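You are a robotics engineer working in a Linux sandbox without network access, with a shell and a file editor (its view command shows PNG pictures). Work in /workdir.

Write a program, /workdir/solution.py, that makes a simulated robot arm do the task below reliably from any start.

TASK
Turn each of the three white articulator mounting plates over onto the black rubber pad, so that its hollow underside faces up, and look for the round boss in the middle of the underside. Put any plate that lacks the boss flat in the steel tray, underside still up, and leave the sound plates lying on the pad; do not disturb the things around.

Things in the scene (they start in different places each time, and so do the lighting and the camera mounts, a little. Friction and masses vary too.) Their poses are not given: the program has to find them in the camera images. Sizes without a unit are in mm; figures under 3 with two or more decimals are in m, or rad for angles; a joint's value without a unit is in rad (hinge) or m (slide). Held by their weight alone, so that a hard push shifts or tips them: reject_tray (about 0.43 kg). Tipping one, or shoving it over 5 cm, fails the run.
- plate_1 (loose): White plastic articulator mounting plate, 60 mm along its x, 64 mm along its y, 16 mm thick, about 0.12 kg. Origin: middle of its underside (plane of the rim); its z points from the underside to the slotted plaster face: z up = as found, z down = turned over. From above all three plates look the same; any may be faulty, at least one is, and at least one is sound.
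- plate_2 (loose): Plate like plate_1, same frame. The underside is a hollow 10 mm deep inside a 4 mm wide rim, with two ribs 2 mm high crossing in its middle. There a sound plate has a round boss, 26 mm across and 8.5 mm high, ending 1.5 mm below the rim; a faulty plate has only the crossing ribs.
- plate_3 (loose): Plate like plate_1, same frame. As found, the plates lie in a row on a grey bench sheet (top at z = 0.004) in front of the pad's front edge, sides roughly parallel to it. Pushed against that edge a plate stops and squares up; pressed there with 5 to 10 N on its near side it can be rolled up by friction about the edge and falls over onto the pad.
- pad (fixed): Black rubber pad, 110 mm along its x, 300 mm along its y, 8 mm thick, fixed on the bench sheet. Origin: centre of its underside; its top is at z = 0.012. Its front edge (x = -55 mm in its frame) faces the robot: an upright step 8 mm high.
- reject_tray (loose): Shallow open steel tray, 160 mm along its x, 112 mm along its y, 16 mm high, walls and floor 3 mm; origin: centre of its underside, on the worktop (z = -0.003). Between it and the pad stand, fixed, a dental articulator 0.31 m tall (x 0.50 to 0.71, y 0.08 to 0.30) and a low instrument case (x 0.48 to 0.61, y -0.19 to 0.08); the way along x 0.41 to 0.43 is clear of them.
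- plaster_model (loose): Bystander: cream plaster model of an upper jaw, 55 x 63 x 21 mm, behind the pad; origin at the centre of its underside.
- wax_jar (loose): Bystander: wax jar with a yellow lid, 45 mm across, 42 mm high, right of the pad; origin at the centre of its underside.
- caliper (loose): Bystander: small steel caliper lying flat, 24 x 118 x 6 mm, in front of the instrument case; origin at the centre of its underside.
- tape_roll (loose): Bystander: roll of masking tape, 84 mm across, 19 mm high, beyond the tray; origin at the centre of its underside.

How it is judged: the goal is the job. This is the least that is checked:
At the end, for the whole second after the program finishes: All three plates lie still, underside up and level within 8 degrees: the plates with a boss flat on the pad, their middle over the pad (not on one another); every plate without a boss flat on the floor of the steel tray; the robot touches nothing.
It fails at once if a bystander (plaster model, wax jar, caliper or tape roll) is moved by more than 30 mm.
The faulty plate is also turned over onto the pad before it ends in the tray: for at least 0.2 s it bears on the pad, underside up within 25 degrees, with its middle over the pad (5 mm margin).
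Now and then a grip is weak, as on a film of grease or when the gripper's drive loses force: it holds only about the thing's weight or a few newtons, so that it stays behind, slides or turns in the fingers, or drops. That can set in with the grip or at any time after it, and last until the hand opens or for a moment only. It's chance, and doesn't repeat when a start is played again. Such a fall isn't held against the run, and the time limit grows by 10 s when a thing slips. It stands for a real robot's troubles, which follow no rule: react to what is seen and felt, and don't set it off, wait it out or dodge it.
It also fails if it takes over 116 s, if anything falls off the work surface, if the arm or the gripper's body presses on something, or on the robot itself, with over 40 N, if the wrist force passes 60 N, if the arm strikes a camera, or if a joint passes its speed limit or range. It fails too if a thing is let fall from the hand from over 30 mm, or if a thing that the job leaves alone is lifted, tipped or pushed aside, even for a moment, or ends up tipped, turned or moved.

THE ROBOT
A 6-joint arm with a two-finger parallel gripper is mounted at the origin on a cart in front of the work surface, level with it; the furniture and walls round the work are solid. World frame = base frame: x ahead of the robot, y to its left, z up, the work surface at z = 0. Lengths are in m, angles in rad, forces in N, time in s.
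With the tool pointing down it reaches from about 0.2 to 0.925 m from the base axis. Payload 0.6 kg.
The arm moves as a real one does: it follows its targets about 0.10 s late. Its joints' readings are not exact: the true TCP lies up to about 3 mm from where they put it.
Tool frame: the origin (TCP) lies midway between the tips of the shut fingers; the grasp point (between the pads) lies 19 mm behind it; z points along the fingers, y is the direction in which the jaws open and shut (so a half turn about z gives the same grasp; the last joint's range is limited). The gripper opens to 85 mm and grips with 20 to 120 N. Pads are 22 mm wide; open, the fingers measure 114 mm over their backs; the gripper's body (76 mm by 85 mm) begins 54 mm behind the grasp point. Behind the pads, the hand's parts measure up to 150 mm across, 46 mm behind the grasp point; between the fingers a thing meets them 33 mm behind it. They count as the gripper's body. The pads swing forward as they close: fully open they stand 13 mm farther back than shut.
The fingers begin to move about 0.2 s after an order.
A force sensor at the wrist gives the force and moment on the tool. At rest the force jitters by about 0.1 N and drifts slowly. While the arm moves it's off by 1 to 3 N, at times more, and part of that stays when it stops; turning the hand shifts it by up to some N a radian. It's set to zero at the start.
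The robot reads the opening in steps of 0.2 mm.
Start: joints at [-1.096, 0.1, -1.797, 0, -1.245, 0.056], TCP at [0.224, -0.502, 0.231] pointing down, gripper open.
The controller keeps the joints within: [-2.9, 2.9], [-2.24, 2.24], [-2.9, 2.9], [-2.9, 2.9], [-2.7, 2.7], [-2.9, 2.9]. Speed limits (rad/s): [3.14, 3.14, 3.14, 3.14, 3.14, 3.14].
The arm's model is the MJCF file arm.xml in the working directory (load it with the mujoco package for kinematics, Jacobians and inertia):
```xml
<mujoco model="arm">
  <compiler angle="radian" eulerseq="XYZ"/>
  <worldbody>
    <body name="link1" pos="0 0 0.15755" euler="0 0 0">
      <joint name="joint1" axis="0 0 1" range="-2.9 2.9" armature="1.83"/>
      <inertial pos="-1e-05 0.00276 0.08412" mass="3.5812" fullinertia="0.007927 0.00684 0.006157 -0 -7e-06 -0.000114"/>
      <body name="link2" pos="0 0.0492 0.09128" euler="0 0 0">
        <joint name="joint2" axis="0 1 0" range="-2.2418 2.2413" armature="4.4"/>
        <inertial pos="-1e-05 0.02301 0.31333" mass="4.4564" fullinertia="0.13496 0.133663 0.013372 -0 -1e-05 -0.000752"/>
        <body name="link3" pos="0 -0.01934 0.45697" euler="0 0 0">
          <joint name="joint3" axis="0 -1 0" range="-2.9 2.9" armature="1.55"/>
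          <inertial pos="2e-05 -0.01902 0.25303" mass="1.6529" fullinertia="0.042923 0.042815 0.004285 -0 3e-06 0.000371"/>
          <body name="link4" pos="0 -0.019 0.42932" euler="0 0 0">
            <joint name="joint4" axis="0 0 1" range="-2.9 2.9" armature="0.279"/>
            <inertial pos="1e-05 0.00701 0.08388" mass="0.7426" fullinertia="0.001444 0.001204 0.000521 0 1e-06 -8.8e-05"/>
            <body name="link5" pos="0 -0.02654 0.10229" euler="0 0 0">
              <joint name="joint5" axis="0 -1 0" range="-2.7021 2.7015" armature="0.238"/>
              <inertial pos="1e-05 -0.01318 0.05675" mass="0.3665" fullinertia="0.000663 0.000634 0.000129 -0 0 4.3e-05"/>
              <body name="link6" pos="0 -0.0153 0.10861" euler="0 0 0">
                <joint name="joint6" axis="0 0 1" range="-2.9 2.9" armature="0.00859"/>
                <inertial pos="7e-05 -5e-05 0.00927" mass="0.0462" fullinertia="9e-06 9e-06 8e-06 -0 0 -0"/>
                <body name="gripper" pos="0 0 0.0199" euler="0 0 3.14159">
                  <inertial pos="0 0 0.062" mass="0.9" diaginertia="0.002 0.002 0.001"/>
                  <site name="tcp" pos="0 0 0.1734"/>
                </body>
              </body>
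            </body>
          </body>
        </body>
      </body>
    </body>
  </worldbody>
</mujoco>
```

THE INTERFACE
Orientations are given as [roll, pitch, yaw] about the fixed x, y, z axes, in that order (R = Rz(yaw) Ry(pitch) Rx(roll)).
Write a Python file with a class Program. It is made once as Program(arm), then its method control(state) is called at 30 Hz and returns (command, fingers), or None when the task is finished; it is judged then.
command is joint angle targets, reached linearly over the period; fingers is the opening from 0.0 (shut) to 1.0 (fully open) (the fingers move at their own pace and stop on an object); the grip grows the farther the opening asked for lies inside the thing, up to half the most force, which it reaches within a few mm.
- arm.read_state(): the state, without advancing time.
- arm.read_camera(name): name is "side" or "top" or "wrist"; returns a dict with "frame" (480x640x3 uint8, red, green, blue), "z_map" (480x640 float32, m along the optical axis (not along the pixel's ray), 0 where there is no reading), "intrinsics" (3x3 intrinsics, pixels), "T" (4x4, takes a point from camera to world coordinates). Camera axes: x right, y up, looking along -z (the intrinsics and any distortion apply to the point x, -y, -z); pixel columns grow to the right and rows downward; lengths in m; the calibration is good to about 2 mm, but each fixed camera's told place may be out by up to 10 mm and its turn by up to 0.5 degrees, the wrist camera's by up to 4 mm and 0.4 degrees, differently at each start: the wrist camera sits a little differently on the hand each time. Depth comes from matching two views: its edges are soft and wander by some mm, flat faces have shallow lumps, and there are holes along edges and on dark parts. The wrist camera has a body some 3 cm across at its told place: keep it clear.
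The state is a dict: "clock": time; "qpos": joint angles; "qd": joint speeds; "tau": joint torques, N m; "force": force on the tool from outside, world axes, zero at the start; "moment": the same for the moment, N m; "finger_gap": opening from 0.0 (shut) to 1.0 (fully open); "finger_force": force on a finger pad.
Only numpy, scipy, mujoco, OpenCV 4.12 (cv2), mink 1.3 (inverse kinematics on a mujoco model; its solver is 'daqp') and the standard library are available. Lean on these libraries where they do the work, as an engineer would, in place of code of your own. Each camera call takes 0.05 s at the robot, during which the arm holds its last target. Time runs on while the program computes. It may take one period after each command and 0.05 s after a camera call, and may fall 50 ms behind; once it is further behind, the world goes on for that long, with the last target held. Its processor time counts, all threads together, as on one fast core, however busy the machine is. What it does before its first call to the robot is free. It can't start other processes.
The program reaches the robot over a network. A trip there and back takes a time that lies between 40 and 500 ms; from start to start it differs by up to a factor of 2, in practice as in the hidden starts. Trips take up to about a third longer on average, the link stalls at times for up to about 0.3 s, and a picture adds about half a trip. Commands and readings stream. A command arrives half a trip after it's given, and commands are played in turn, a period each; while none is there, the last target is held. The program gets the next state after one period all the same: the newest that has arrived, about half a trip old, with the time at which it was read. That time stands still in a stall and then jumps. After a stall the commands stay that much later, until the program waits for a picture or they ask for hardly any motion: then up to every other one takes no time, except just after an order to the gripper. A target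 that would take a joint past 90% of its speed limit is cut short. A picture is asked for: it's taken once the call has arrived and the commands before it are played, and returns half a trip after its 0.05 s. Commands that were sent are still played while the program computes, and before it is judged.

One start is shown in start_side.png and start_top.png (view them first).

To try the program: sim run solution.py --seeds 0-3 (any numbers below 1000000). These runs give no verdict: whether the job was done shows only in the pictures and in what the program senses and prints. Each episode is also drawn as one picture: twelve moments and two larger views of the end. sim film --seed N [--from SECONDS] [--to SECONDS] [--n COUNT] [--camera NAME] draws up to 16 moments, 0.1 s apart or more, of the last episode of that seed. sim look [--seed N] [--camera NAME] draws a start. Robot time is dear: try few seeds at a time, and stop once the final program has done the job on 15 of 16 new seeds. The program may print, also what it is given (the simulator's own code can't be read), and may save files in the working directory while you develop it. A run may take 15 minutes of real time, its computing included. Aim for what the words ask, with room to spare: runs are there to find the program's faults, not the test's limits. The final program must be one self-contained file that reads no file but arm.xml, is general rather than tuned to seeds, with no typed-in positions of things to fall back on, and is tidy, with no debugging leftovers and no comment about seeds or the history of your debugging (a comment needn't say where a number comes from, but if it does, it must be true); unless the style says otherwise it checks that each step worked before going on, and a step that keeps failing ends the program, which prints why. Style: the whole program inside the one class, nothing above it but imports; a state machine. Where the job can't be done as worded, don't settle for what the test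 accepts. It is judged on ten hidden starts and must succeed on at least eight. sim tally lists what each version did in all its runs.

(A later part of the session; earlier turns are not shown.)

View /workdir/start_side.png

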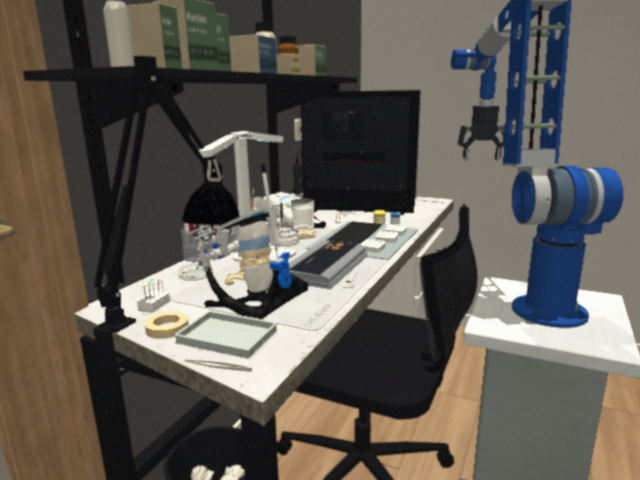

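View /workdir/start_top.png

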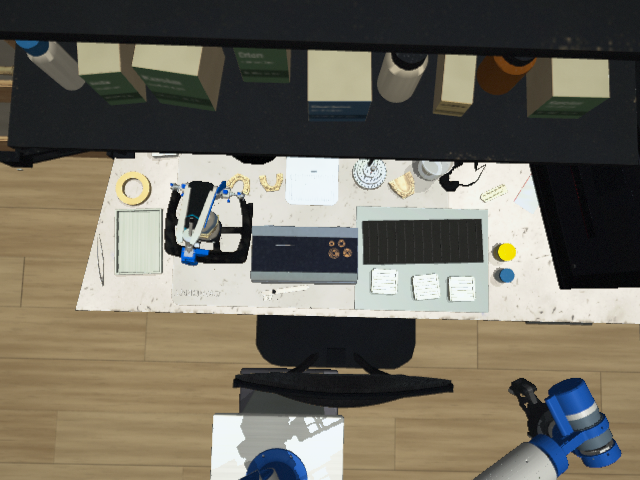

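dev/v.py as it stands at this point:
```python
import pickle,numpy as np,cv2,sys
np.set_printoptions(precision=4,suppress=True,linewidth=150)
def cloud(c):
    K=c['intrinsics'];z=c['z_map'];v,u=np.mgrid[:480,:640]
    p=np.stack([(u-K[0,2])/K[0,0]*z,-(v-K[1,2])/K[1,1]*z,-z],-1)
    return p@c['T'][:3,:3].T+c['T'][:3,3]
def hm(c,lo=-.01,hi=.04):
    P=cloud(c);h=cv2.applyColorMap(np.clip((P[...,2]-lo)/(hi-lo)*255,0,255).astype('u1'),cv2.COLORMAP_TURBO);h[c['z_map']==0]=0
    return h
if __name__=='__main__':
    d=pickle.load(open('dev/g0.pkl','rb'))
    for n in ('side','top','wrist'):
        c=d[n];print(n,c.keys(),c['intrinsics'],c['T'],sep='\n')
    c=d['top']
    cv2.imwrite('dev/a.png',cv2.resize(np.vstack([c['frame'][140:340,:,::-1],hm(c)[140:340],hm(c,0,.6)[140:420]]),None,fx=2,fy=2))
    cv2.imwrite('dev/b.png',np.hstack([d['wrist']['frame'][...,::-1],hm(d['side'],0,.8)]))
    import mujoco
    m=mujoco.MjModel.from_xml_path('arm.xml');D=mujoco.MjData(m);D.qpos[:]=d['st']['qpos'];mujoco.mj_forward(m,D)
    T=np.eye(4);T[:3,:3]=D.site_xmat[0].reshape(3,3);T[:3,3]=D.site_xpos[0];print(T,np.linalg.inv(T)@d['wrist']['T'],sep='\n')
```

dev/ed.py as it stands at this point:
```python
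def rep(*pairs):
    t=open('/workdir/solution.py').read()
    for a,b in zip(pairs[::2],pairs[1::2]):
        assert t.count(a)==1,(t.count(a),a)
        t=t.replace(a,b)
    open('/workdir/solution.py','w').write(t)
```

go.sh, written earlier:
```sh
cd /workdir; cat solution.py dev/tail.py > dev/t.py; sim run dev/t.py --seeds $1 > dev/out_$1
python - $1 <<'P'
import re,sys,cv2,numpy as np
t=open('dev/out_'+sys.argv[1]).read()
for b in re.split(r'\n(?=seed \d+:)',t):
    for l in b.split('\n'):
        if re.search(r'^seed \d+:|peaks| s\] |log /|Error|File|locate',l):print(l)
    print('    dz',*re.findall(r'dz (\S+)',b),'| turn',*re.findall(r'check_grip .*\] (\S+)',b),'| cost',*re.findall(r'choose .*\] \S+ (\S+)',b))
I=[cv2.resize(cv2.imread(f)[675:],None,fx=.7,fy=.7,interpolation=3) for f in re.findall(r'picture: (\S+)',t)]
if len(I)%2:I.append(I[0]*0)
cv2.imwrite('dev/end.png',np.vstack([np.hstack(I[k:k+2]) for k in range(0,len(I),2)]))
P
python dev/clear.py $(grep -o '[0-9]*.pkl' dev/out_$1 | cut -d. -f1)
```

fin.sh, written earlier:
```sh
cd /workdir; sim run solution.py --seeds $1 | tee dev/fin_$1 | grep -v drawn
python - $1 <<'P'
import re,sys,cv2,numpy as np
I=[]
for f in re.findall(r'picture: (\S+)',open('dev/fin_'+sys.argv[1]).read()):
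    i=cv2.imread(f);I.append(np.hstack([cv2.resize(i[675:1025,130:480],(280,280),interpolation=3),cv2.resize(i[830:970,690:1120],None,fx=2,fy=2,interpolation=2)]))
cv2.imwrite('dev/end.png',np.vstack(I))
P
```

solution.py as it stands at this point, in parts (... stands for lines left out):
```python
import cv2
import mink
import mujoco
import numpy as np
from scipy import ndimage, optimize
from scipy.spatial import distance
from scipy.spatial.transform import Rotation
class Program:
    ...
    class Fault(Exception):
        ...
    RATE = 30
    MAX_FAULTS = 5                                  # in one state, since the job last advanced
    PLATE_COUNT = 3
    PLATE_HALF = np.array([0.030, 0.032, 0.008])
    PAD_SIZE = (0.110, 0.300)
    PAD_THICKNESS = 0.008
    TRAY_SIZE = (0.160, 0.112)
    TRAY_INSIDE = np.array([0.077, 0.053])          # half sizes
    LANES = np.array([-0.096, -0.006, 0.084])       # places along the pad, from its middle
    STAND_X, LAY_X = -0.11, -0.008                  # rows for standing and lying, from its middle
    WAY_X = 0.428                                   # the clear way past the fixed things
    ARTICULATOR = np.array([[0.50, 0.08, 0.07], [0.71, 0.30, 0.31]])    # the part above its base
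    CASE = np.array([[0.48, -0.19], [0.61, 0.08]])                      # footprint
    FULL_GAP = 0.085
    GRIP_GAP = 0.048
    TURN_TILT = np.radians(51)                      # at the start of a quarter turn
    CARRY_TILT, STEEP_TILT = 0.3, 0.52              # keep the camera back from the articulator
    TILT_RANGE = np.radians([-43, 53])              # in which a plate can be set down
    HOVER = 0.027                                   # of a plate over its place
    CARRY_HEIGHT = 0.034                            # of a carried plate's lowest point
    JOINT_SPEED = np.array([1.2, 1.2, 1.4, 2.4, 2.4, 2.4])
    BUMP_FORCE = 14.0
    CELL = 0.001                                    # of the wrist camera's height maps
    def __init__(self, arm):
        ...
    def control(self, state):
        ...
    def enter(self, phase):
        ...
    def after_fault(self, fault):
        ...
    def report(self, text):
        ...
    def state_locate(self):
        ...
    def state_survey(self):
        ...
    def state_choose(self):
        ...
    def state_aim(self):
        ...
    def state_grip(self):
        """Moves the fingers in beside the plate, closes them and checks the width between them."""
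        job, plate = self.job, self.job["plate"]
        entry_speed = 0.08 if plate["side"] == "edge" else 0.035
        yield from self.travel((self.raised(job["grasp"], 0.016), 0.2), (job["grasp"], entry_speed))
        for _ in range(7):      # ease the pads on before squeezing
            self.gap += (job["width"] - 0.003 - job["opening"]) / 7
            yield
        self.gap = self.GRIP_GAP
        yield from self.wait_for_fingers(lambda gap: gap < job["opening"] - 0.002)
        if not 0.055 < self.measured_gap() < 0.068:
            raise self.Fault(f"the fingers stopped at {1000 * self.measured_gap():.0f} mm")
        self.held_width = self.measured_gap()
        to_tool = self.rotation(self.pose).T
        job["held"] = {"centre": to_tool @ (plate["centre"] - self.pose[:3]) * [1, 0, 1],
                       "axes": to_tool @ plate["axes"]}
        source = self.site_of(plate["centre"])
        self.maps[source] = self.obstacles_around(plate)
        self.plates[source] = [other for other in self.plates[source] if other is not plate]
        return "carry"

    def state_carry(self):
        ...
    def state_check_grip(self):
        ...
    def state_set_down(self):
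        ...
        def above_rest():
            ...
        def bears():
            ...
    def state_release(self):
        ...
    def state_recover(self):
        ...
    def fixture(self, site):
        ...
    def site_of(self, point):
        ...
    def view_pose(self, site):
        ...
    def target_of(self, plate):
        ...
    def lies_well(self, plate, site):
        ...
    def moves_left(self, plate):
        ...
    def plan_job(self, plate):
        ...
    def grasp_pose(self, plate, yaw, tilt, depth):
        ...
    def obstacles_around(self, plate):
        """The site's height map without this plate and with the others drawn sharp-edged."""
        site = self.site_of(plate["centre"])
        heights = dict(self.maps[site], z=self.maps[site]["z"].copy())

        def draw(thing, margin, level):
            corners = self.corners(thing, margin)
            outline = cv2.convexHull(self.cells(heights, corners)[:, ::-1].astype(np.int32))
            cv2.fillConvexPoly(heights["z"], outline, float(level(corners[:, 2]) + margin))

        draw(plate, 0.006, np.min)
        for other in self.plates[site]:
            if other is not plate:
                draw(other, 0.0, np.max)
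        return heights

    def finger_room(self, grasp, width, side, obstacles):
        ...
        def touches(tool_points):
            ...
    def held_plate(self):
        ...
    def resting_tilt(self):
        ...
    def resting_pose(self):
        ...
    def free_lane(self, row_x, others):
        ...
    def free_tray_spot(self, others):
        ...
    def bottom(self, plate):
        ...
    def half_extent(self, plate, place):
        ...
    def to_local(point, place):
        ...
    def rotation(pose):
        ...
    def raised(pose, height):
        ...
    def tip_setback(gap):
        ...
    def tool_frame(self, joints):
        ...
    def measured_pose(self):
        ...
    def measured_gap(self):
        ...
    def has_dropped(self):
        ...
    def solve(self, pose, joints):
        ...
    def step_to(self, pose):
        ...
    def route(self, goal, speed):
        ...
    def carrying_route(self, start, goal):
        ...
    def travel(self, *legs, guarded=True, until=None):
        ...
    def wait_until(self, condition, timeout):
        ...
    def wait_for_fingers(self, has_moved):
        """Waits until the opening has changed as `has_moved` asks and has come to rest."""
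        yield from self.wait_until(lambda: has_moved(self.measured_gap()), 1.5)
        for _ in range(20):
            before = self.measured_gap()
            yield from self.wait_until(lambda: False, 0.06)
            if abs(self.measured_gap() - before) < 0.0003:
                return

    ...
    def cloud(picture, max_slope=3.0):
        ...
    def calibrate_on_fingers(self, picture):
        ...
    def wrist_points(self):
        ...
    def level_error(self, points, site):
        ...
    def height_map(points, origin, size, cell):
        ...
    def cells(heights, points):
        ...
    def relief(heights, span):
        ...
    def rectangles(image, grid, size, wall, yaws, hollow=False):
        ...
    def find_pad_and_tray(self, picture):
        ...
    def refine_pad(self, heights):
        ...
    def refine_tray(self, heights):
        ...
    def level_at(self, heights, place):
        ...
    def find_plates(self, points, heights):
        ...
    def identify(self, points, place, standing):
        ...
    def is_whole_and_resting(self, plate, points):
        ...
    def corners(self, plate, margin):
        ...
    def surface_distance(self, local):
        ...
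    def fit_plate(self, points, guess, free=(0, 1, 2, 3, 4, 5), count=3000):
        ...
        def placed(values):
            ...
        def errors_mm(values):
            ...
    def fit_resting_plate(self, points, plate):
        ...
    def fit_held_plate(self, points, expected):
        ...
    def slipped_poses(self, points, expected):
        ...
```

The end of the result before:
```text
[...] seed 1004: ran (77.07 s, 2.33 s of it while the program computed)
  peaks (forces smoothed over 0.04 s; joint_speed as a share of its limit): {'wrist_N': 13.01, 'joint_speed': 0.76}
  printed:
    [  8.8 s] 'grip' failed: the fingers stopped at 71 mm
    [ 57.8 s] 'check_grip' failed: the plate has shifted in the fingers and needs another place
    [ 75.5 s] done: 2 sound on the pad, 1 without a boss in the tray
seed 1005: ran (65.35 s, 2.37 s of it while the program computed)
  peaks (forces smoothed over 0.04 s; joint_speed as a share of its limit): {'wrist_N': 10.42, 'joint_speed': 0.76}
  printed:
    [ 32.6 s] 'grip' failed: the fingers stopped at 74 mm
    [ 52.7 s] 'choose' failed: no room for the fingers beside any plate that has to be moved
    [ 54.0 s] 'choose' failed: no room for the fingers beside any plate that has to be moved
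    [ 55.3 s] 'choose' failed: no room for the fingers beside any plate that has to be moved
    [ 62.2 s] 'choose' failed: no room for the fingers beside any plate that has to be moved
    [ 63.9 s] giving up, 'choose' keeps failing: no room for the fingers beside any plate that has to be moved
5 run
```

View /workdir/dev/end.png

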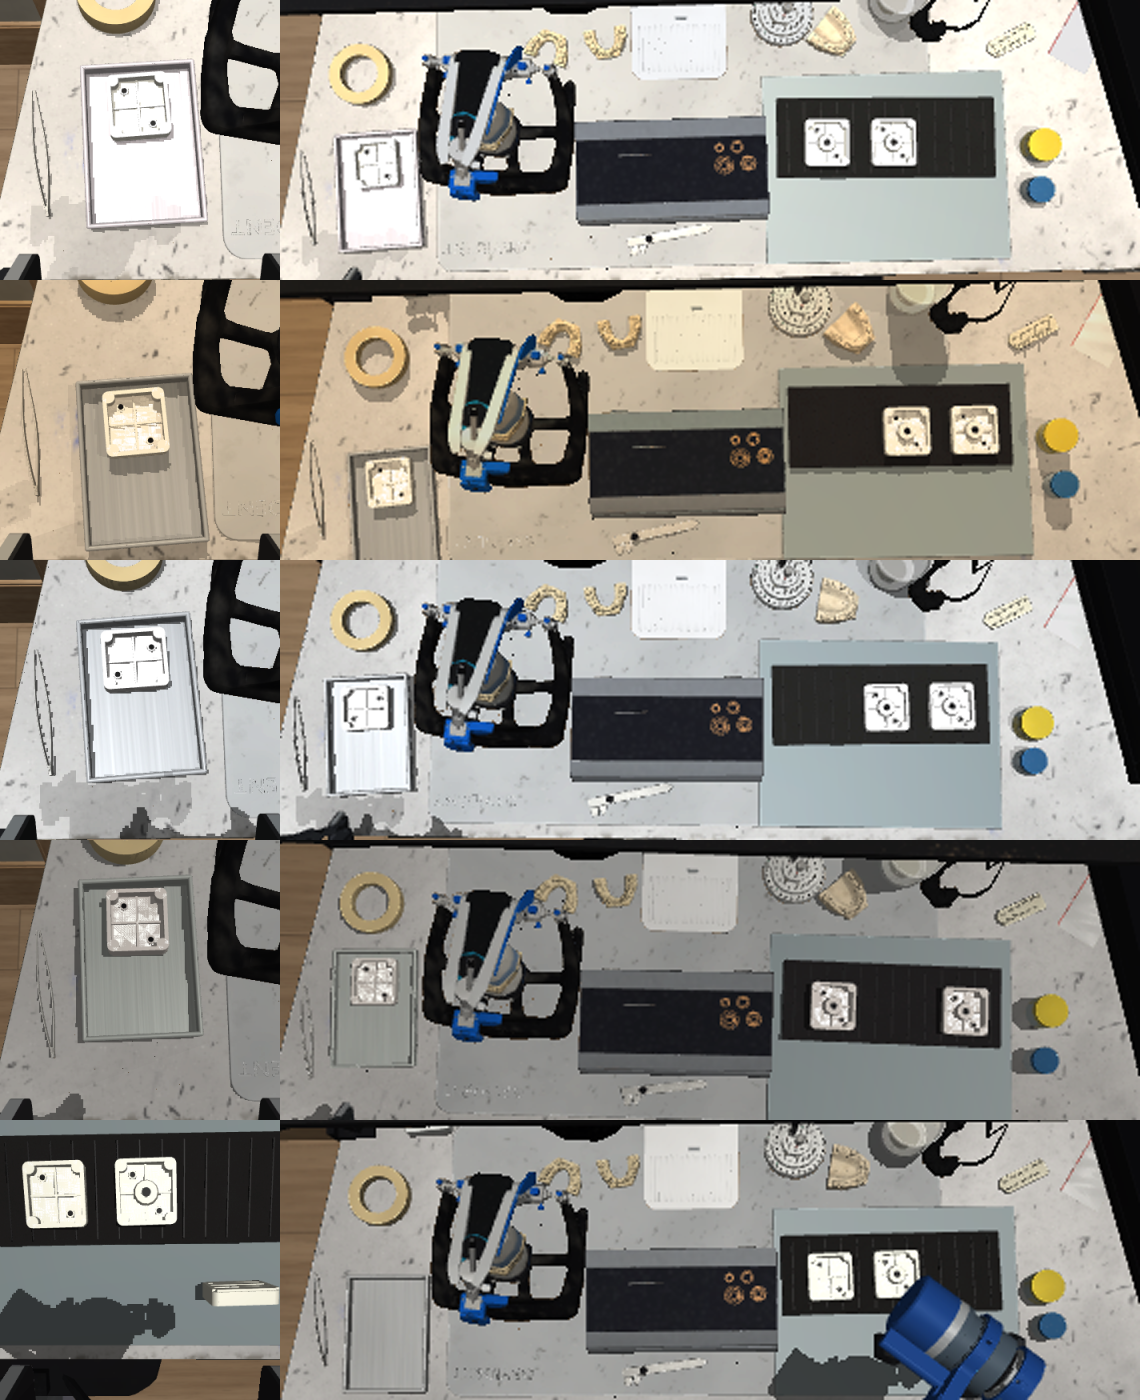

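```bash
cd /workdir; sim film --seed 1005 --from 48 --to 63 --n 12 --camera wrist; sim film --seed 1003 --from 45 --to 51 --n 12 --camera wrist; bash dev/go.sh 1005; tail -42 dev/out_1005 | cut -c1-120
```

```text
picture: /workdir/pics/part_2_1005.png
picture: /workdir/pics/part_3_1003.png
seed 1005: ran (75.58 s, 2.27 s of it while the program computed)
  peaks (forces smoothed over 0.04 s; joint_speed as a share of its limit): {'wrist_N': 11.45, 'joint_speed': 0.76}
    0.0 locate F0 [ 0.572 -0.356  0.    -0.   ] [ 0.492  0.348  0.    -0.   ] [ 0.0755 -0.0042 -0.1399  1.    ]
    [ 43.2 s] 'carry' failed: the plate slipped out of the fingers
    [ 74.1 s] done: 2 sound on the pad, 1 without a boss in the tray
    log /workdir/dev/logs/4345910.pkl
    dz -1.2 -1.2 -1.1 -1.0 -1.4 -1.2 -0.3 | turn -0.1 -0.1 0.1 -0.2 -0.0 0.2 -0.0 | cost 0.0 -200.0 0.0 -200.0 0.0 0.0 -200.0 -39.91
4345910 wrist 48 l5 39 fore 99 body 17((0.57, -0.18, 0.04), 61) cam 23((0.57, -0.13, 0.04), 61)
    42.6 grip F4 0.06203905152224824 65.21493047475815
    [ 43.2 s] 'carry' failed: the plate slipped out of the fingers
    43.2 carry F3 
    44.3 recover F4 
    46.0 survey F4 (array([ 0.583 , -0.342 ,  0.0125,  0.03  ]), array([ 0.502,  0.356,  0.   , -0.   ]))
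          underside True [ 0.5793 -0.438   0.0204] yaw -86.3 nz -1.000 m 0.99 0.20
          face None [ 0.4768 -0.2424  0.0114] yaw 10.0 nz 1.000 m 0.99 0.16
          underside True [ 0.578  -0.3475  0.0203] yaw -88.1 nz -1.000 m 0.99 0.18
    46.2 choose F1 [ 0.4902 -0.24    0.0111  0.1743  0.8901] 0.0741 0.0
    47.7 aim F5 [-2.1078  0.6313 -0.1031] 1.0
    49.2 grip F4 0.06203905152224824 65.37441998720169
    50.9 carry F4 
    51.2 check_grip F1 [-0.1612  0.      0.527 ] -0.0 1.0
    52.9 set_down F3 dz -1.4
    53.7 release F8 
    53.7 choose F2 [ 0.4734 -0.2613  0.0226  0.03    0.8901] 0.0843 -200.0
    55.5 aim F5 [ 0.1228  0.0212 -0.0782] 1.0
    56.8 grip F4 0.06180316159250585 65.84427002817392
    58.4 carry F5 
    58.7 check_grip F3 [0.0189 0.     0.6996] 0.2 1.0
    60.3 set_down F4 dz -1.2
    61.1 release F11 
    61.1 choose F2 
    62.6 survey F4 (array([ 0.583 , -0.342 ,  0.0125,  0.03  ]), array([ 0.502,  0.356,  0.   , -0.   ]))
          underside True [ 0.5793 -0.4385  0.0205] yaw -89.7 nz -1.000 m 1.00 0.19
          underside False [ 0.5745 -0.2571  0.0204] yaw -88.3 nz -1.000 m 0.99 0.17
          underside True [ 0.5772 -0.3481  0.0203] yaw -89.7 nz -1.000 m 1.00 0.18
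    62.9 choose F2 [ 0.5791 -0.2569  0.0127  0.0294  0.3   ] 0.0701 -39.91
    64.1 aim F3 [-1.4934 -0.3589 -0.2933] 1.0
    65.6 grip F17 0.05826481264637002 62.44736775755882
    69.7 carry F8 
    70.1 check_grip F4 [-0.3914  0.      0.7707] -0.0 1.0
    71.7 set_down F3 dz -0.3
    72.5 release F8 
    72.5 choose F2 
    73.7 survey F4 (array([ 0.583 , -0.342 ,  0.0125,  0.03  ]), array([ 0.502,  0.356,  0.   , -0.   ]))
          underside False [0.5394 0.3577 0.0082] yaw -91.4 nz -1.000 m 0.99 0.18
    [ 74.1 s] done: 2 sound on the pad, 1 without a boss in the tray
    74.1 choose F1 
    log /workdir/dev/logs/4345910.pkl
seed 1005 drawn, picture: /workdir/pics/film_36_1005.png
1 run
```

View /workdir/pics/part_2_1005.png

View /workdir/pics/part_3_1003.png

```bash
cd /workdir; python - <<'E'
import sys,glob,time;sys.path[:0]=['dev','.']
from v import *
from solution import *
class A:
    def read_camera(_,n):return c
    def read_state(_):return c['st']
s=Program(A());I=[]
L=[pickle.load(open(f,'rb')) for f in sorted(glob.glob('dev/logs/4345910_*'))]
s.state=L[1]['st'];s.calibrate_on_fingers(L[1])
for c in [c for c in L if c['phase']=='survey'][:6]:
    P=s.wrist_points()[0];H=s.height_map(P,c['pose'][:2]-[.17,.25],(.42,.5),.001)
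    I.append(cv2.applyColorMap(np.clip(H['z'][::-1,::-1]*3000+20,0,255).astype('u1'),20))
cv2.imwrite('dev/a.png',np.vstack([np.hstack(I[:3]),np.hstack(I[3:])]))
E
```

View /workdir/dev/a.png

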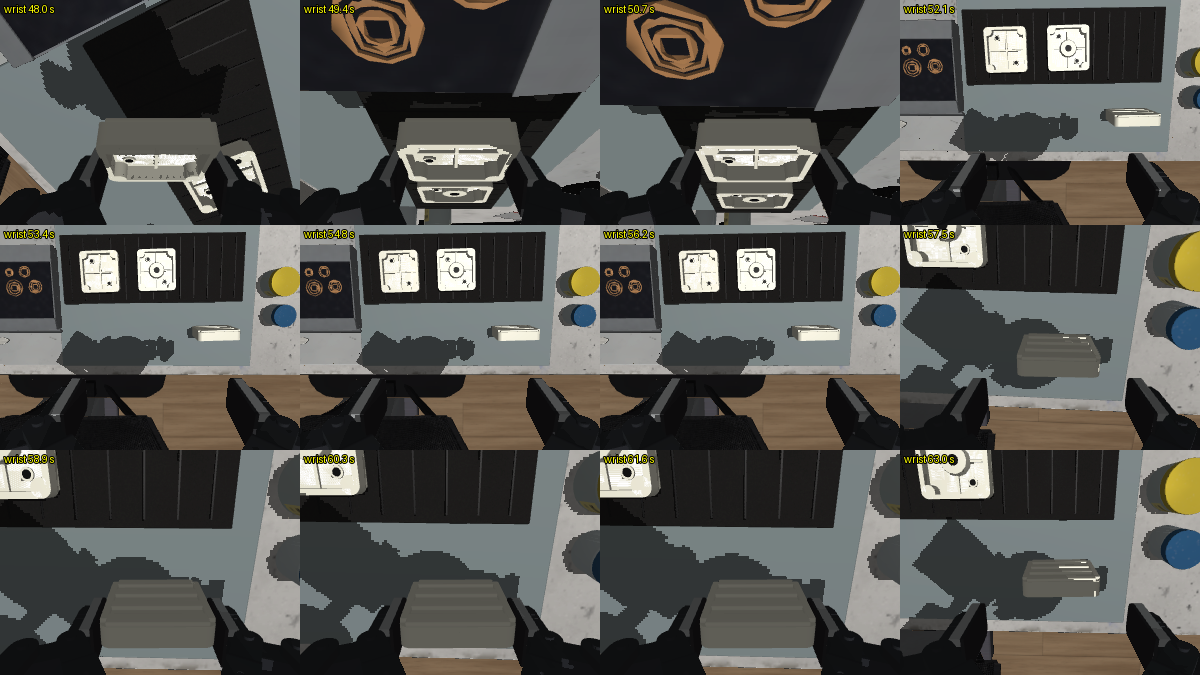

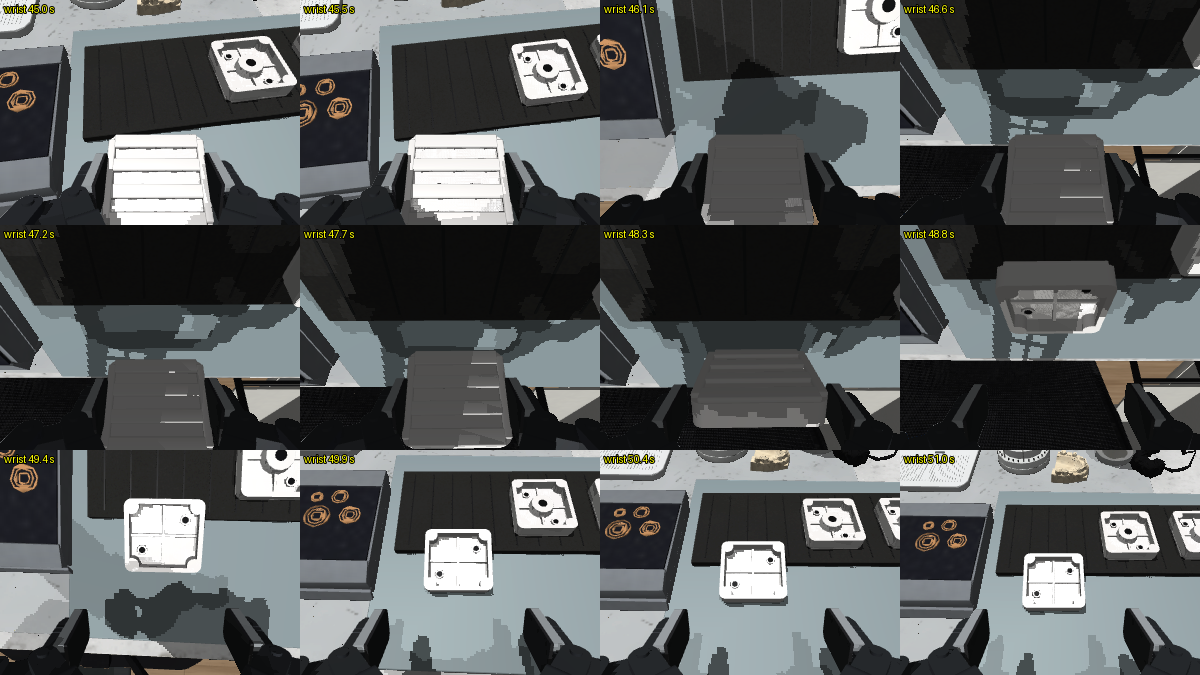

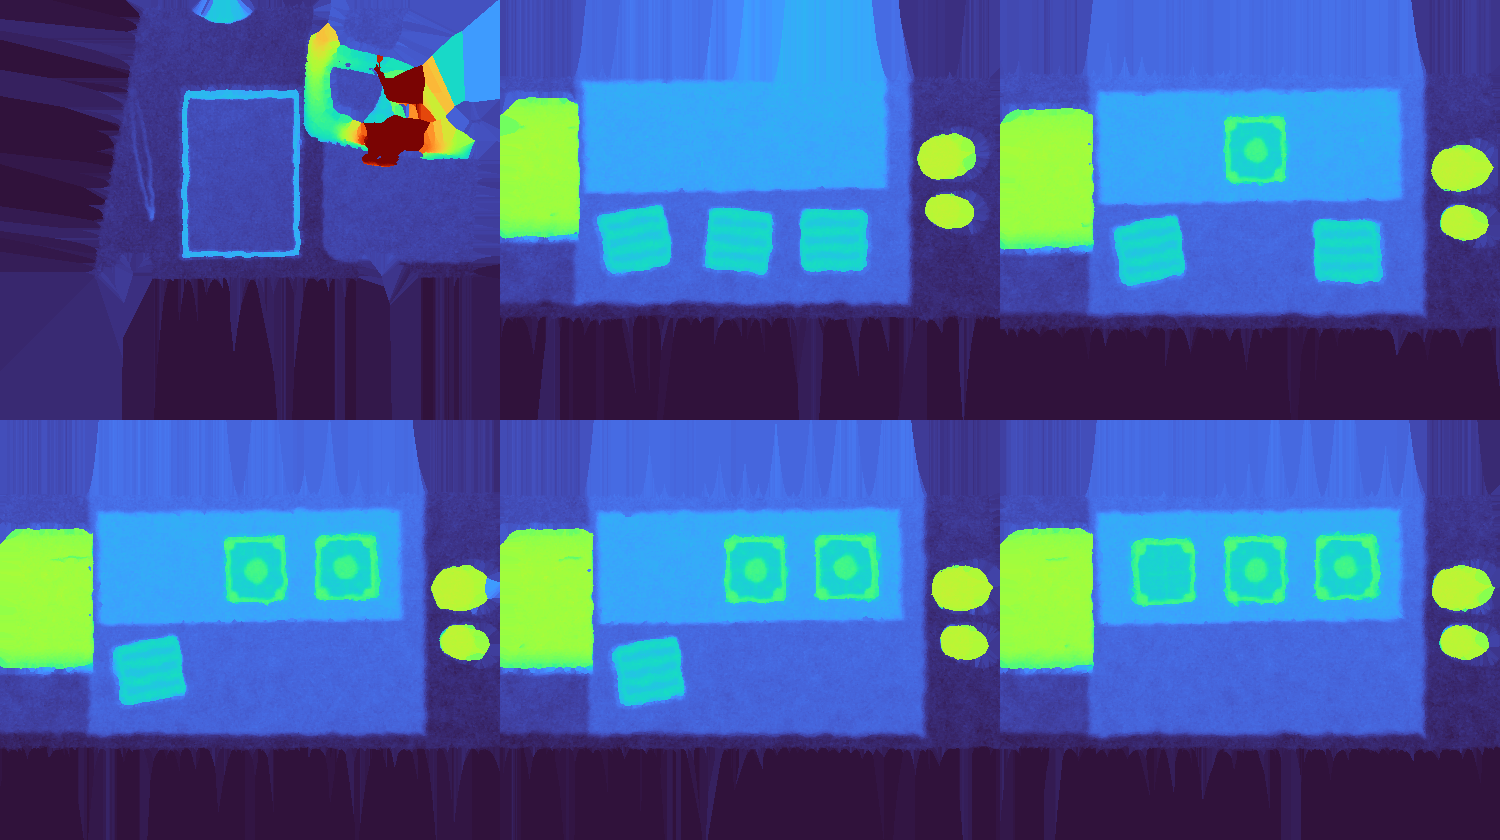

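```bash
cd /workdir; PYTHONPATH=dev python - <<'E'
from ed import rep
rep('''        draw(plate, 0.006, np.min)
''','''        draw(plate, 0.03, np.min)       # what the plate hid from the camera is as low as its base
        heights["z"] = np.where(heights["seen"], self.maps[site]["z"], heights["z"])
        draw(plate, 0.006, np.min)
''','lambda gap: gap < job["opening"] - 0.002)','lambda gap: gap < job["width"])',
'''        yield from self.wait_until(lambda: has_moved(self.measured_gap()), 1.5)
        for _ in range(20):
            before = self.measured_gap()
''','''        yield from self.wait_until(lambda: has_moved(self.measured_gap()), 1.5)
        for _ in range(20):
            before = self.measured_gap()
''')
E
cat dev/tail0.py - > dev/tail.py <<'E'
_Q=Program
class Program(_Q):
    def state_release(s):
        r=yield from super().state_release()
        s.plates[s.job['target']]=None
        return r
E
bash dev/go.sh 1005; grep edge dev/out_1005;  bash dev/go.sh 10; grep edge dev/out_10; cp dev/tail0.py dev/tail.py
```

```text
seed 1005: ran (73.28 s, 2.73 s of it while the program computed)
  peaks (forces smoothed over 0.04 s; joint_speed as a share of its limit): {'wrist_N': 10.64, 'joint_speed': 0.76}
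    0.0 locate F0 [ 0.572 -0.356  0.    -0.   ] [ 0.492  0.348  0.    -0.   ] [ 0.0755 -0.0042 -0.1399  1.    ]
    [ 71.8 s] done: 2 sound on the pad, 1 without a boss in the tray
    log /workdir/dev/logs/4345910.pkl
    dz -1.0 -0.9 -1.3 -1.1 -1.2 -1.2 -0.3 | turn -0.1 -0.2 0.0 -0.4 0.2 0.3 0.0 | cost 0.0 -200.0 0.0 -200.0 0.0 -200.0 -39.86
4345910 wrist 48 l5 38 fore 99 body 17((0.57, -0.18, 0.04), 59) cam 22((0.57, -0.13, 0.04), 58)
          edge None [ 0.4783 -0.4422  0.0335] yaw -8.1 nz 0.050 m 1.00 0.07
          edge None [ 0.4751 -0.3538  0.0334] yaw 6.3 nz 0.023 m 1.00 0.07
          edge None [ 0.4725 -0.2607  0.0334] yaw -6.8 nz 0.041 m 1.00 0.10
seed 10: ran (84.58 s, 3.23 s of it while the program computed)
  peaks (forces smoothed over 0.04 s; joint_speed as a share of its limit): {'wrist_N': 12.25, 'joint_speed': 0.76}
    0.0 locate F0 [ 0.6   -0.344  0.    -0.05 ] [0.5   0.368 0.    0.1  ] [ 0.0805 -0.0011 -0.1433  1.    ]
    [ 83.1 s] done: 2 sound on the pad, 1 without a boss in the tray
    log /workdir/dev/logs/4576194.pkl
    dz -1.0 -1.0 -0.7 -1.2 -1.2 -1.2 -0.9 -0.2 | turn 0.1 0.1 -0.1 -0.1 -2.9 0.2 -0.3 -0.1 | cost 0.0 -200.0 14.33 0.0 -200.0 0.0 -200.0 -39.95
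4576194 wrist 41 l5 47 fore 79 body 13((0.55, -0.18, 0.03), 37) cam 24((0.6, -0.13, 0.03), 69)
          edge None [ 0.4893 -0.441   0.0337] yaw 9.2 nz 0.020 m 1.00 0.09
          edge None [ 0.489  -0.4429  0.0377] yaw 13.0 nz 0.023 m 1.00 0.08
          edge None [ 0.4916 -0.3509  0.0339] yaw -9.3 nz 0.034 m 1.00 0.08
```

```bash
cd /workdir; bash dev/fin.sh 2001-2005
```

View /workdir/dev/end.png

```text
seed 2001: ran (68.79 s, 1.72 s of it while the program computed)
  peaks (forces smoothed over 0.04 s; joint_speed as a share of its limit): {'wrist_N': 13.17, 'joint_speed': 0.76}
  printed:
    [ 67.3 s] done: 2 sound on the pad, 1 without a boss in the tray
seed 2002: ran (77.58 s, 1.94 s of it while the program computed)
  peaks (forces smoothed over 0.04 s; joint_speed as a share of its limit): {'wrist_N': 13.4, 'joint_speed': 0.76}
  printed:
    [ 20.5 s] 'check_grip' failed: the plate has shifted in the fingers and needs another place
    [ 39.6 s] 'check_grip' failed: the plate has shifted in the fingers and needs another place
    [ 76.0 s] done: 2 sound on the pad, 1 without a boss in the tray
seed 2003: ran (74.48 s, 2.09 s of it while the program computed)
  peaks (forces smoothed over 0.04 s; joint_speed as a share of its limit): {'wrist_N': 15.17, 'joint_speed': 0.76}
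  printed:
    [ 72.9 s] done: 2 sound on the pad, 1 without a boss in the tray
seed 2004: ran (75.33 s, 1.72 s of it while the program computed)
  peaks (forces smoothed over 0.04 s; joint_speed as a share of its limit): {'wrist_N': 14.84, 'joint_speed': 0.76}
  printed:
    [ 73.7 s] done: 2 sound on the pad, 1 without a boss in the tray
seed 2005: ran (72.93 s, 1.72 s of it while the program computed)
  peaks (forces smoothed over 0.04 s; joint_speed as a share of its limit): {'wrist_N': 15.23, 'joint_speed': 0.76}
  printed:
    [ 71.4 s] done: 2 sound on the pad, 1 without a boss in the tray
5 run
```

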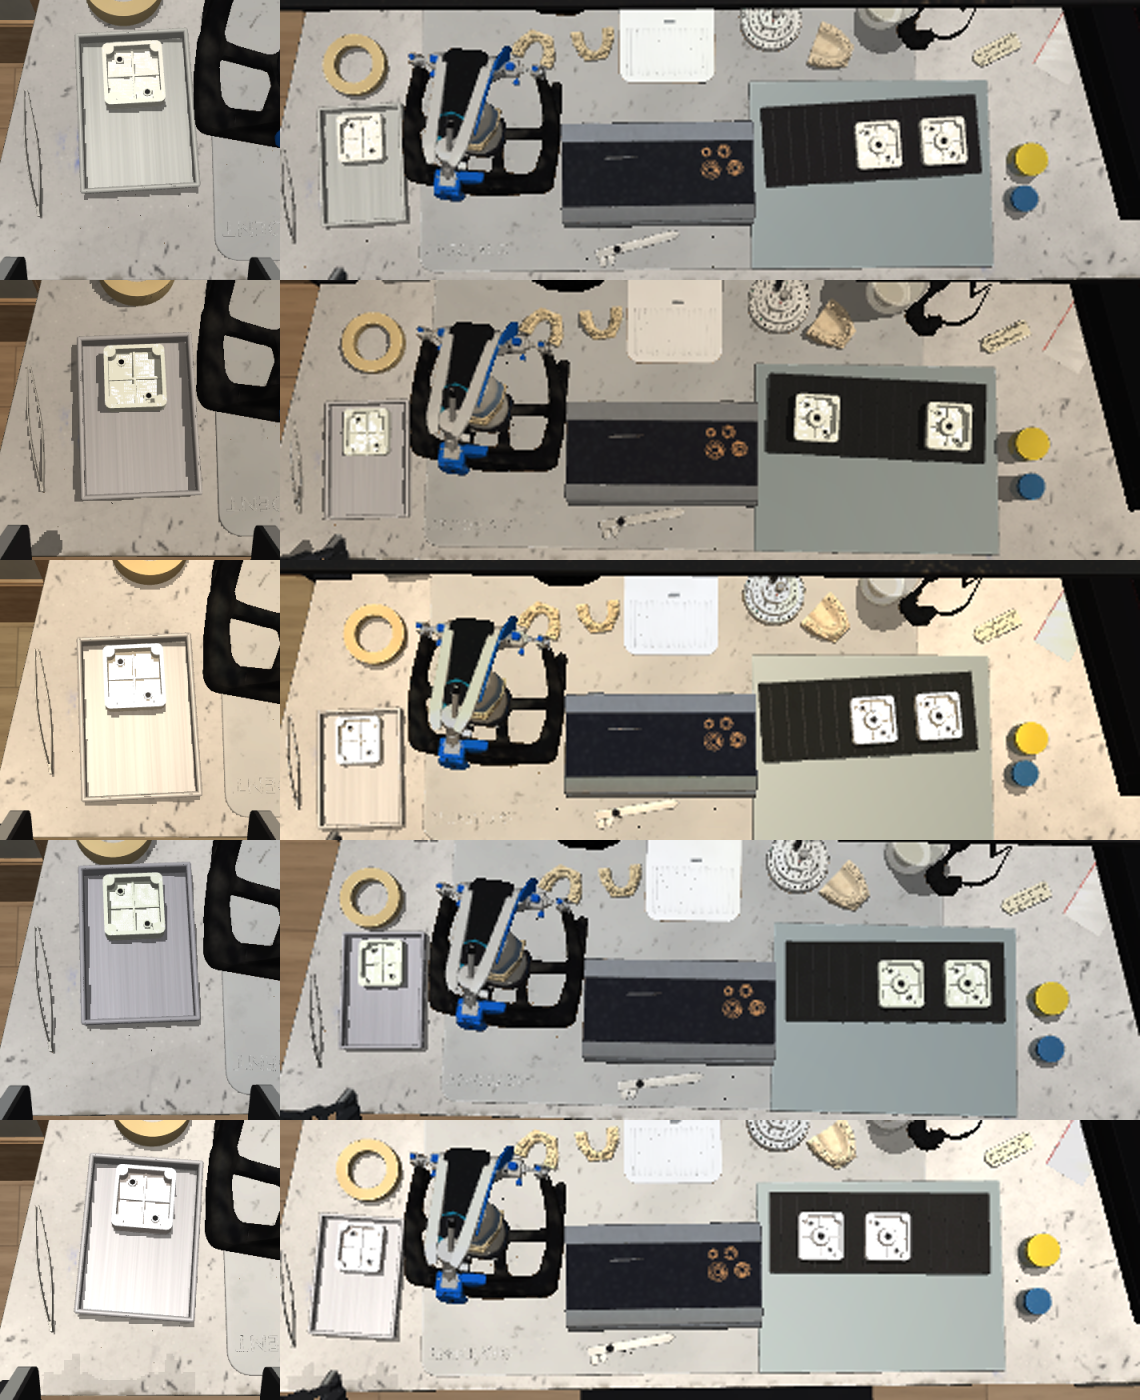

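```bash
cd /workdir; bash dev/fin.sh 2006-2010
```

View /workdir/dev/end.png

```text
seed 2006: ran (73.41 s, 1.68 s of it while the program computed)
  peaks (forces smoothed over 0.04 s; joint_speed as a share of its limit): {'wrist_N': 11.42, 'joint_speed': 0.76}
  printed:
    [ 71.9 s] done: 2 sound on the pad, 1 without a boss in the tray
seed 2007: ran (75.94 s, 1.57 s of it while the program computed)
  peaks (forces smoothed over 0.04 s; joint_speed as a share of its limit): {'wrist_N': 24.45, 'joint_speed': 0.76}
  printed:
    [ 74.4 s] done: 2 sound on the pad, 1 without a boss in the tray
seed 2008: ran (73.41 s, 1.74 s of it while the program computed)
  peaks (forces smoothed over 0.04 s; joint_speed as a share of its limit): {'wrist_N': 12.32, 'joint_speed': 0.76}
  printed:
    [ 71.9 s] done: 2 sound on the pad, 1 without a boss in the tray
seed 2009: ran (73.78 s, 1.64 s of it while the program computed)
  peaks (forces smoothed over 0.04 s; joint_speed as a share of its limit): {'wrist_N': 15.81, 'joint_speed': 0.76}
  printed:
    [ 72.2 s] done: 2 sound on the pad, 1 without a boss in the tray
seed 2010: ran (70.24 s, 1.66 s of it while the program computed)
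  peaks (forces smoothed over 0.04 s; joint_speed as a share of its limit): {'wrist_N': 15.71, 'joint_speed': 0.76}
  printed:
    [ 68.8 s] done: 2 sound on the pad, 1 without a boss in the tray
5 run
```

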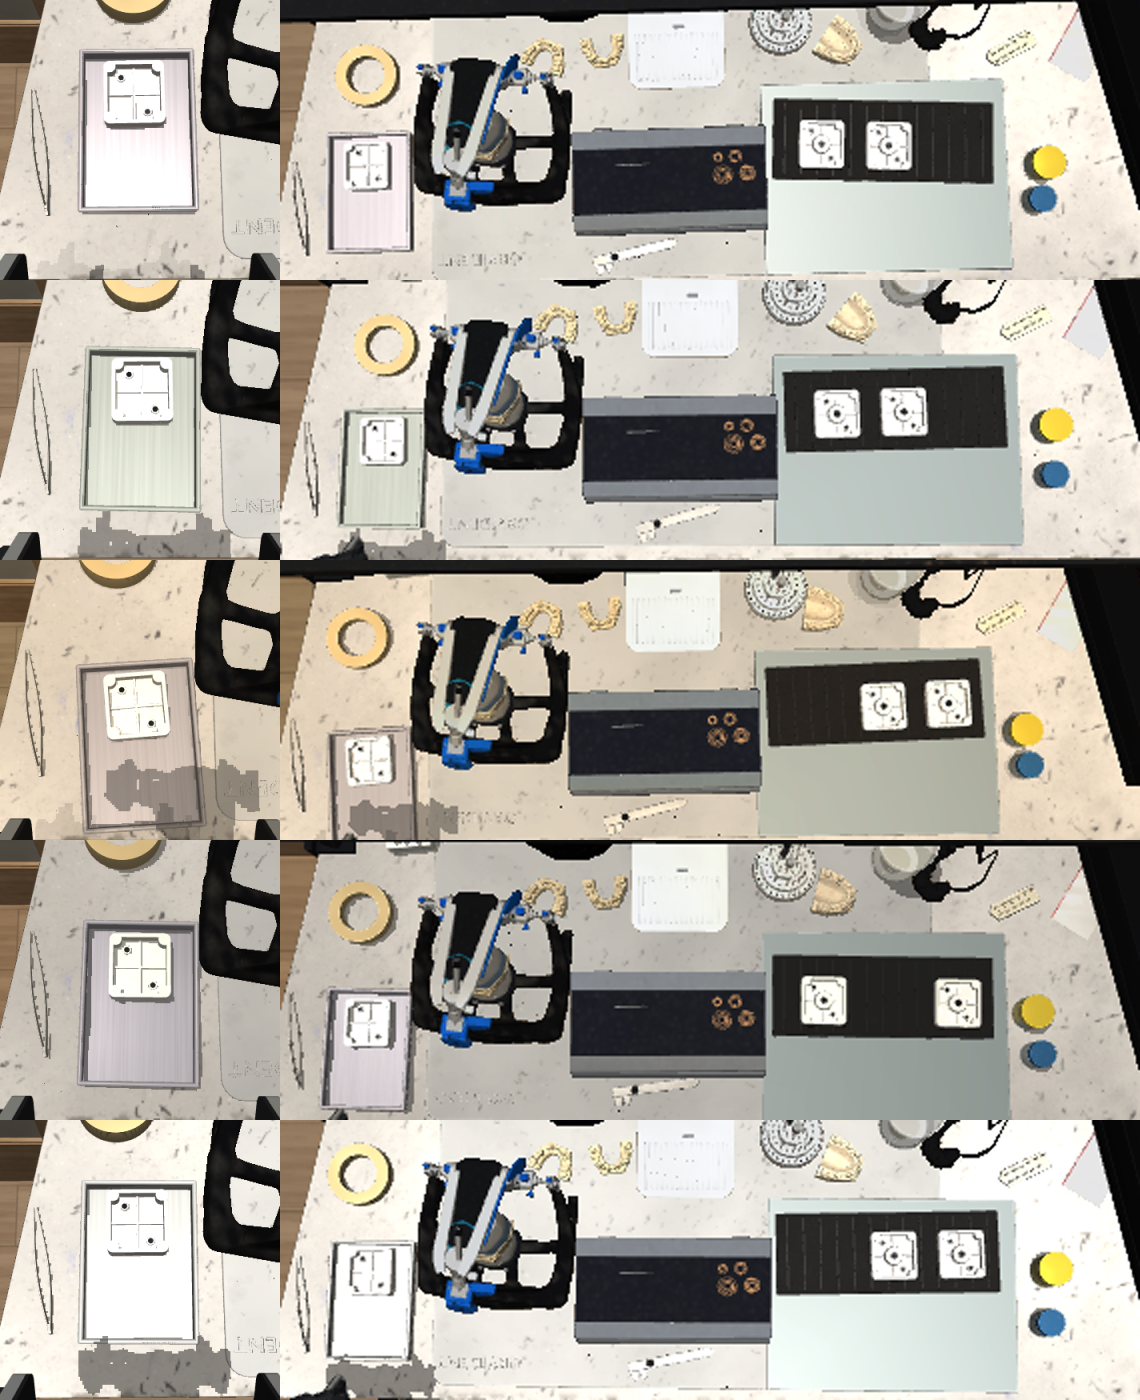

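```bash
cd /workdir; bash dev/fin.sh 2011-2016; sim tally | tail -30
```

View /workdir/dev/end.png

```text
seed 2011: ran (84.55 s, 1.79 s of it while the program computed)
  peaks (forces smoothed over 0.04 s; joint_speed as a share of its limit): {'wrist_N': 17.05, 'joint_speed': 0.76}
  printed:
    [ 83.0 s] done: 2 sound on the pad, 1 without a boss in the tray
seed 2012: ran (71.15 s, 1.94 s of it while the program computed)
  peaks (forces smoothed over 0.04 s; joint_speed as a share of its limit): {'wrist_N': 12.59, 'joint_speed': 0.76}
  printed:
    [ 69.7 s] done: 2 sound on the pad, 1 without a boss in the tray
seed 2013: ran (74.66 s, 1.63 s of it while the program computed)
  peaks (forces smoothed over 0.04 s; joint_speed as a share of its limit): {'wrist_N': 12.84, 'joint_speed': 0.76}
  printed:
    [ 73.1 s] done: 2 sound on the pad, 1 without a boss in the tray
seed 2014: ran (76.83 s, 2.25 s of it while the program computed)
  peaks (forces smoothed over 0.04 s; joint_speed as a share of its limit): {'wrist_N': 14.76, 'joint_speed': 0.76}
  printed:
    [ 60.6 s] 'carry' failed: the plate slipped out of the fingers
    [ 75.4 s] done: 2 sound on the pad, 1 without a boss in the tray
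seed 2015: ran (74.64 s, 1.67 s of it while the program computed)
  peaks (forces smoothed over 0.04 s; joint_speed as a share of its limit): {'wrist_N': 12.52, 'joint_speed': 0.76}
  printed:
    [ 73.0 s] done: 2 sound on the pad, 1 without a boss in the tray
seed 2016: ran (72.02 s, 1.58 s of it while the program computed)
  peaks (forces smoothed over 0.04 s; joint_speed as a share of its limit): {'wrist_N': 11.86, 'joint_speed': 0.76}
  printed:
    [ 70.5 s] done: 2 sound on the pad, 1 without a boss in the tray
6 run
versions 1-10: 15 runs
version 11, dev/t.py: 6 runs, on seeds 20-25; peak wrist force 23 N, highest fall 0 mm, largest shift of a thing to be left alone 0 mm
version 12, dev/t.py: 2 runs, on seeds 23-24; peak wrist force 18 N, highest fall 0 mm, largest shift of a thing to be left alone 0 mm
version 13, dev/t.py: 1 runs, on seeds 22; peak wrist force 13 N, highest fall 16 mm, largest shift of a thing to be left alone 0 mm
version 14, dev/t.py: 1 runs, on seeds 20; peak wrist force 10 N, highest fall 7 mm, largest shift of a thing to be left alone 0 mm
version 15, dev/t.py: 1 runs, on seeds 20; peak wrist force 14 N, highest fall 14 mm, largest shift of a thing to be left alone 0 mm
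version 16, dev/t.py: 1 runs, on seeds 22; peak wrist force 13 N, highest fall 607 mm, largest shift of a thing to be left alone 0 mm
version 17, dev/t.py: 2 runs, on seeds 21-22; peak wrist force 13 N, highest fall 8 mm, largest shift of a thing to be left alone 1 mm
version 18, dev/t.py: 1 runs, on seeds 22; peak wrist force 13 N, highest fall 7 mm, largest shift of a thing to be left alone 0 mm
version 19, solution.py: 5 runs, on seeds 1001-1005; peak wrist force 19 N, highest fall 3 mm, largest shift of a thing to be left alone 0 mm
version 20, dev/t.py: 1 runs, on seeds 1005; peak wrist force 11 N, highest fall 0 mm, largest shift of a thing to be left alone 0 mm
version 21, dev/t.py: 2 runs, on seeds 10,1005; peak wrist force 12 N, highest fall 0 mm, largest shift of a thing to be left alone 0 mm
version 22, solution.py as it stands: 16 runs, on seeds 2001-2016; peak wrist force 24 N, highest fall 0 mm, largest shift of a thing to be left alone 0 mm
```

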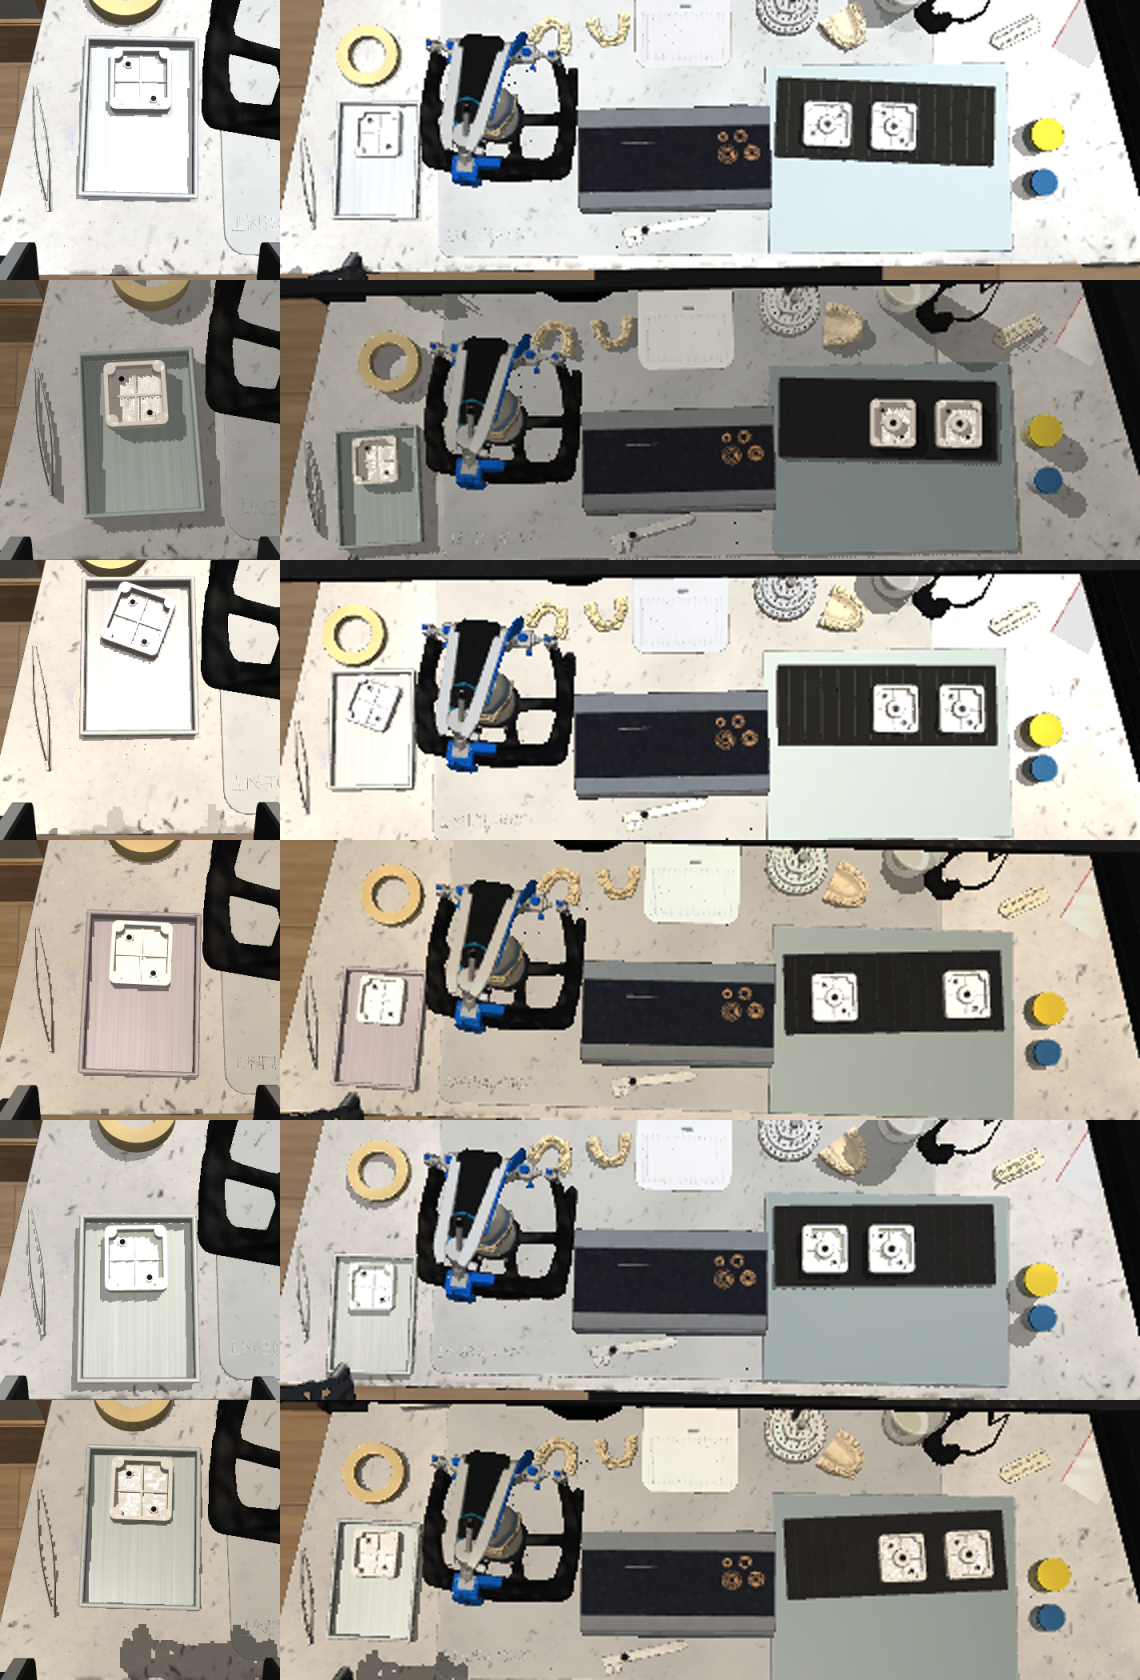

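```bash
cd /workdir; f=$(sim film --seed 2013 --from 67.5 --to 72 --n 12 --camera wrist | cut -d' ' -f2); cp $f dev/a.png; grep -n -i -E 'seed|debug|pickle|open\(|todo' solution.py; wc -l solution.py
```

View /workdir/dev/a.png

```text
901 solution.py
```

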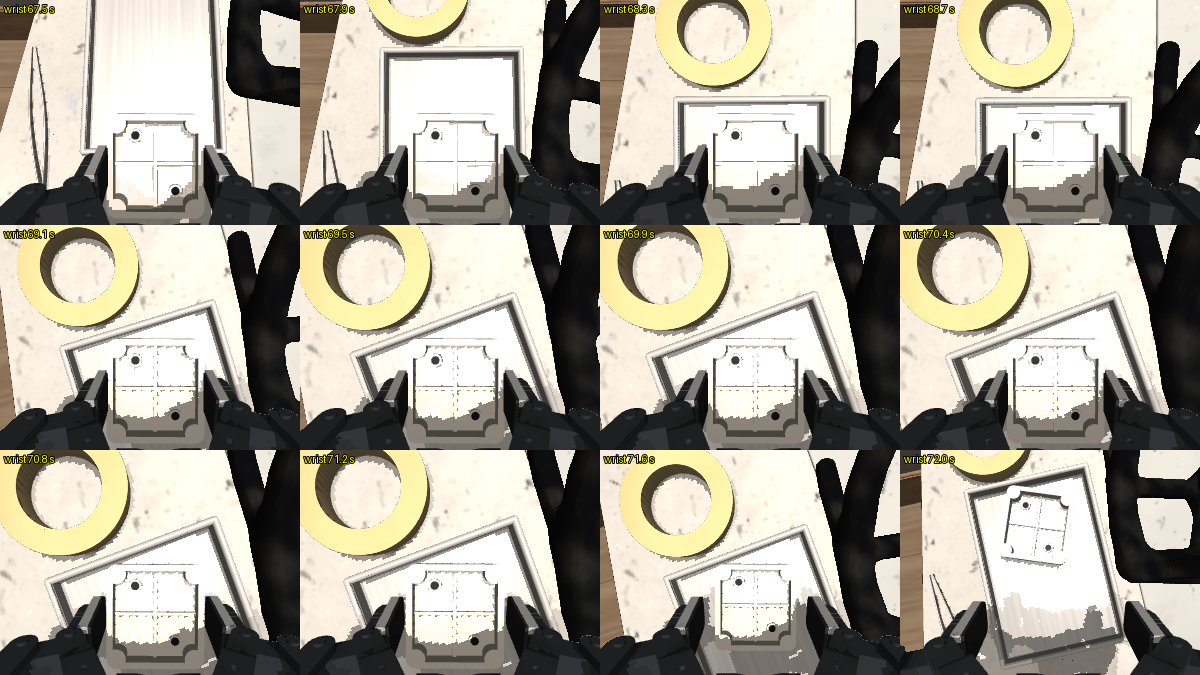

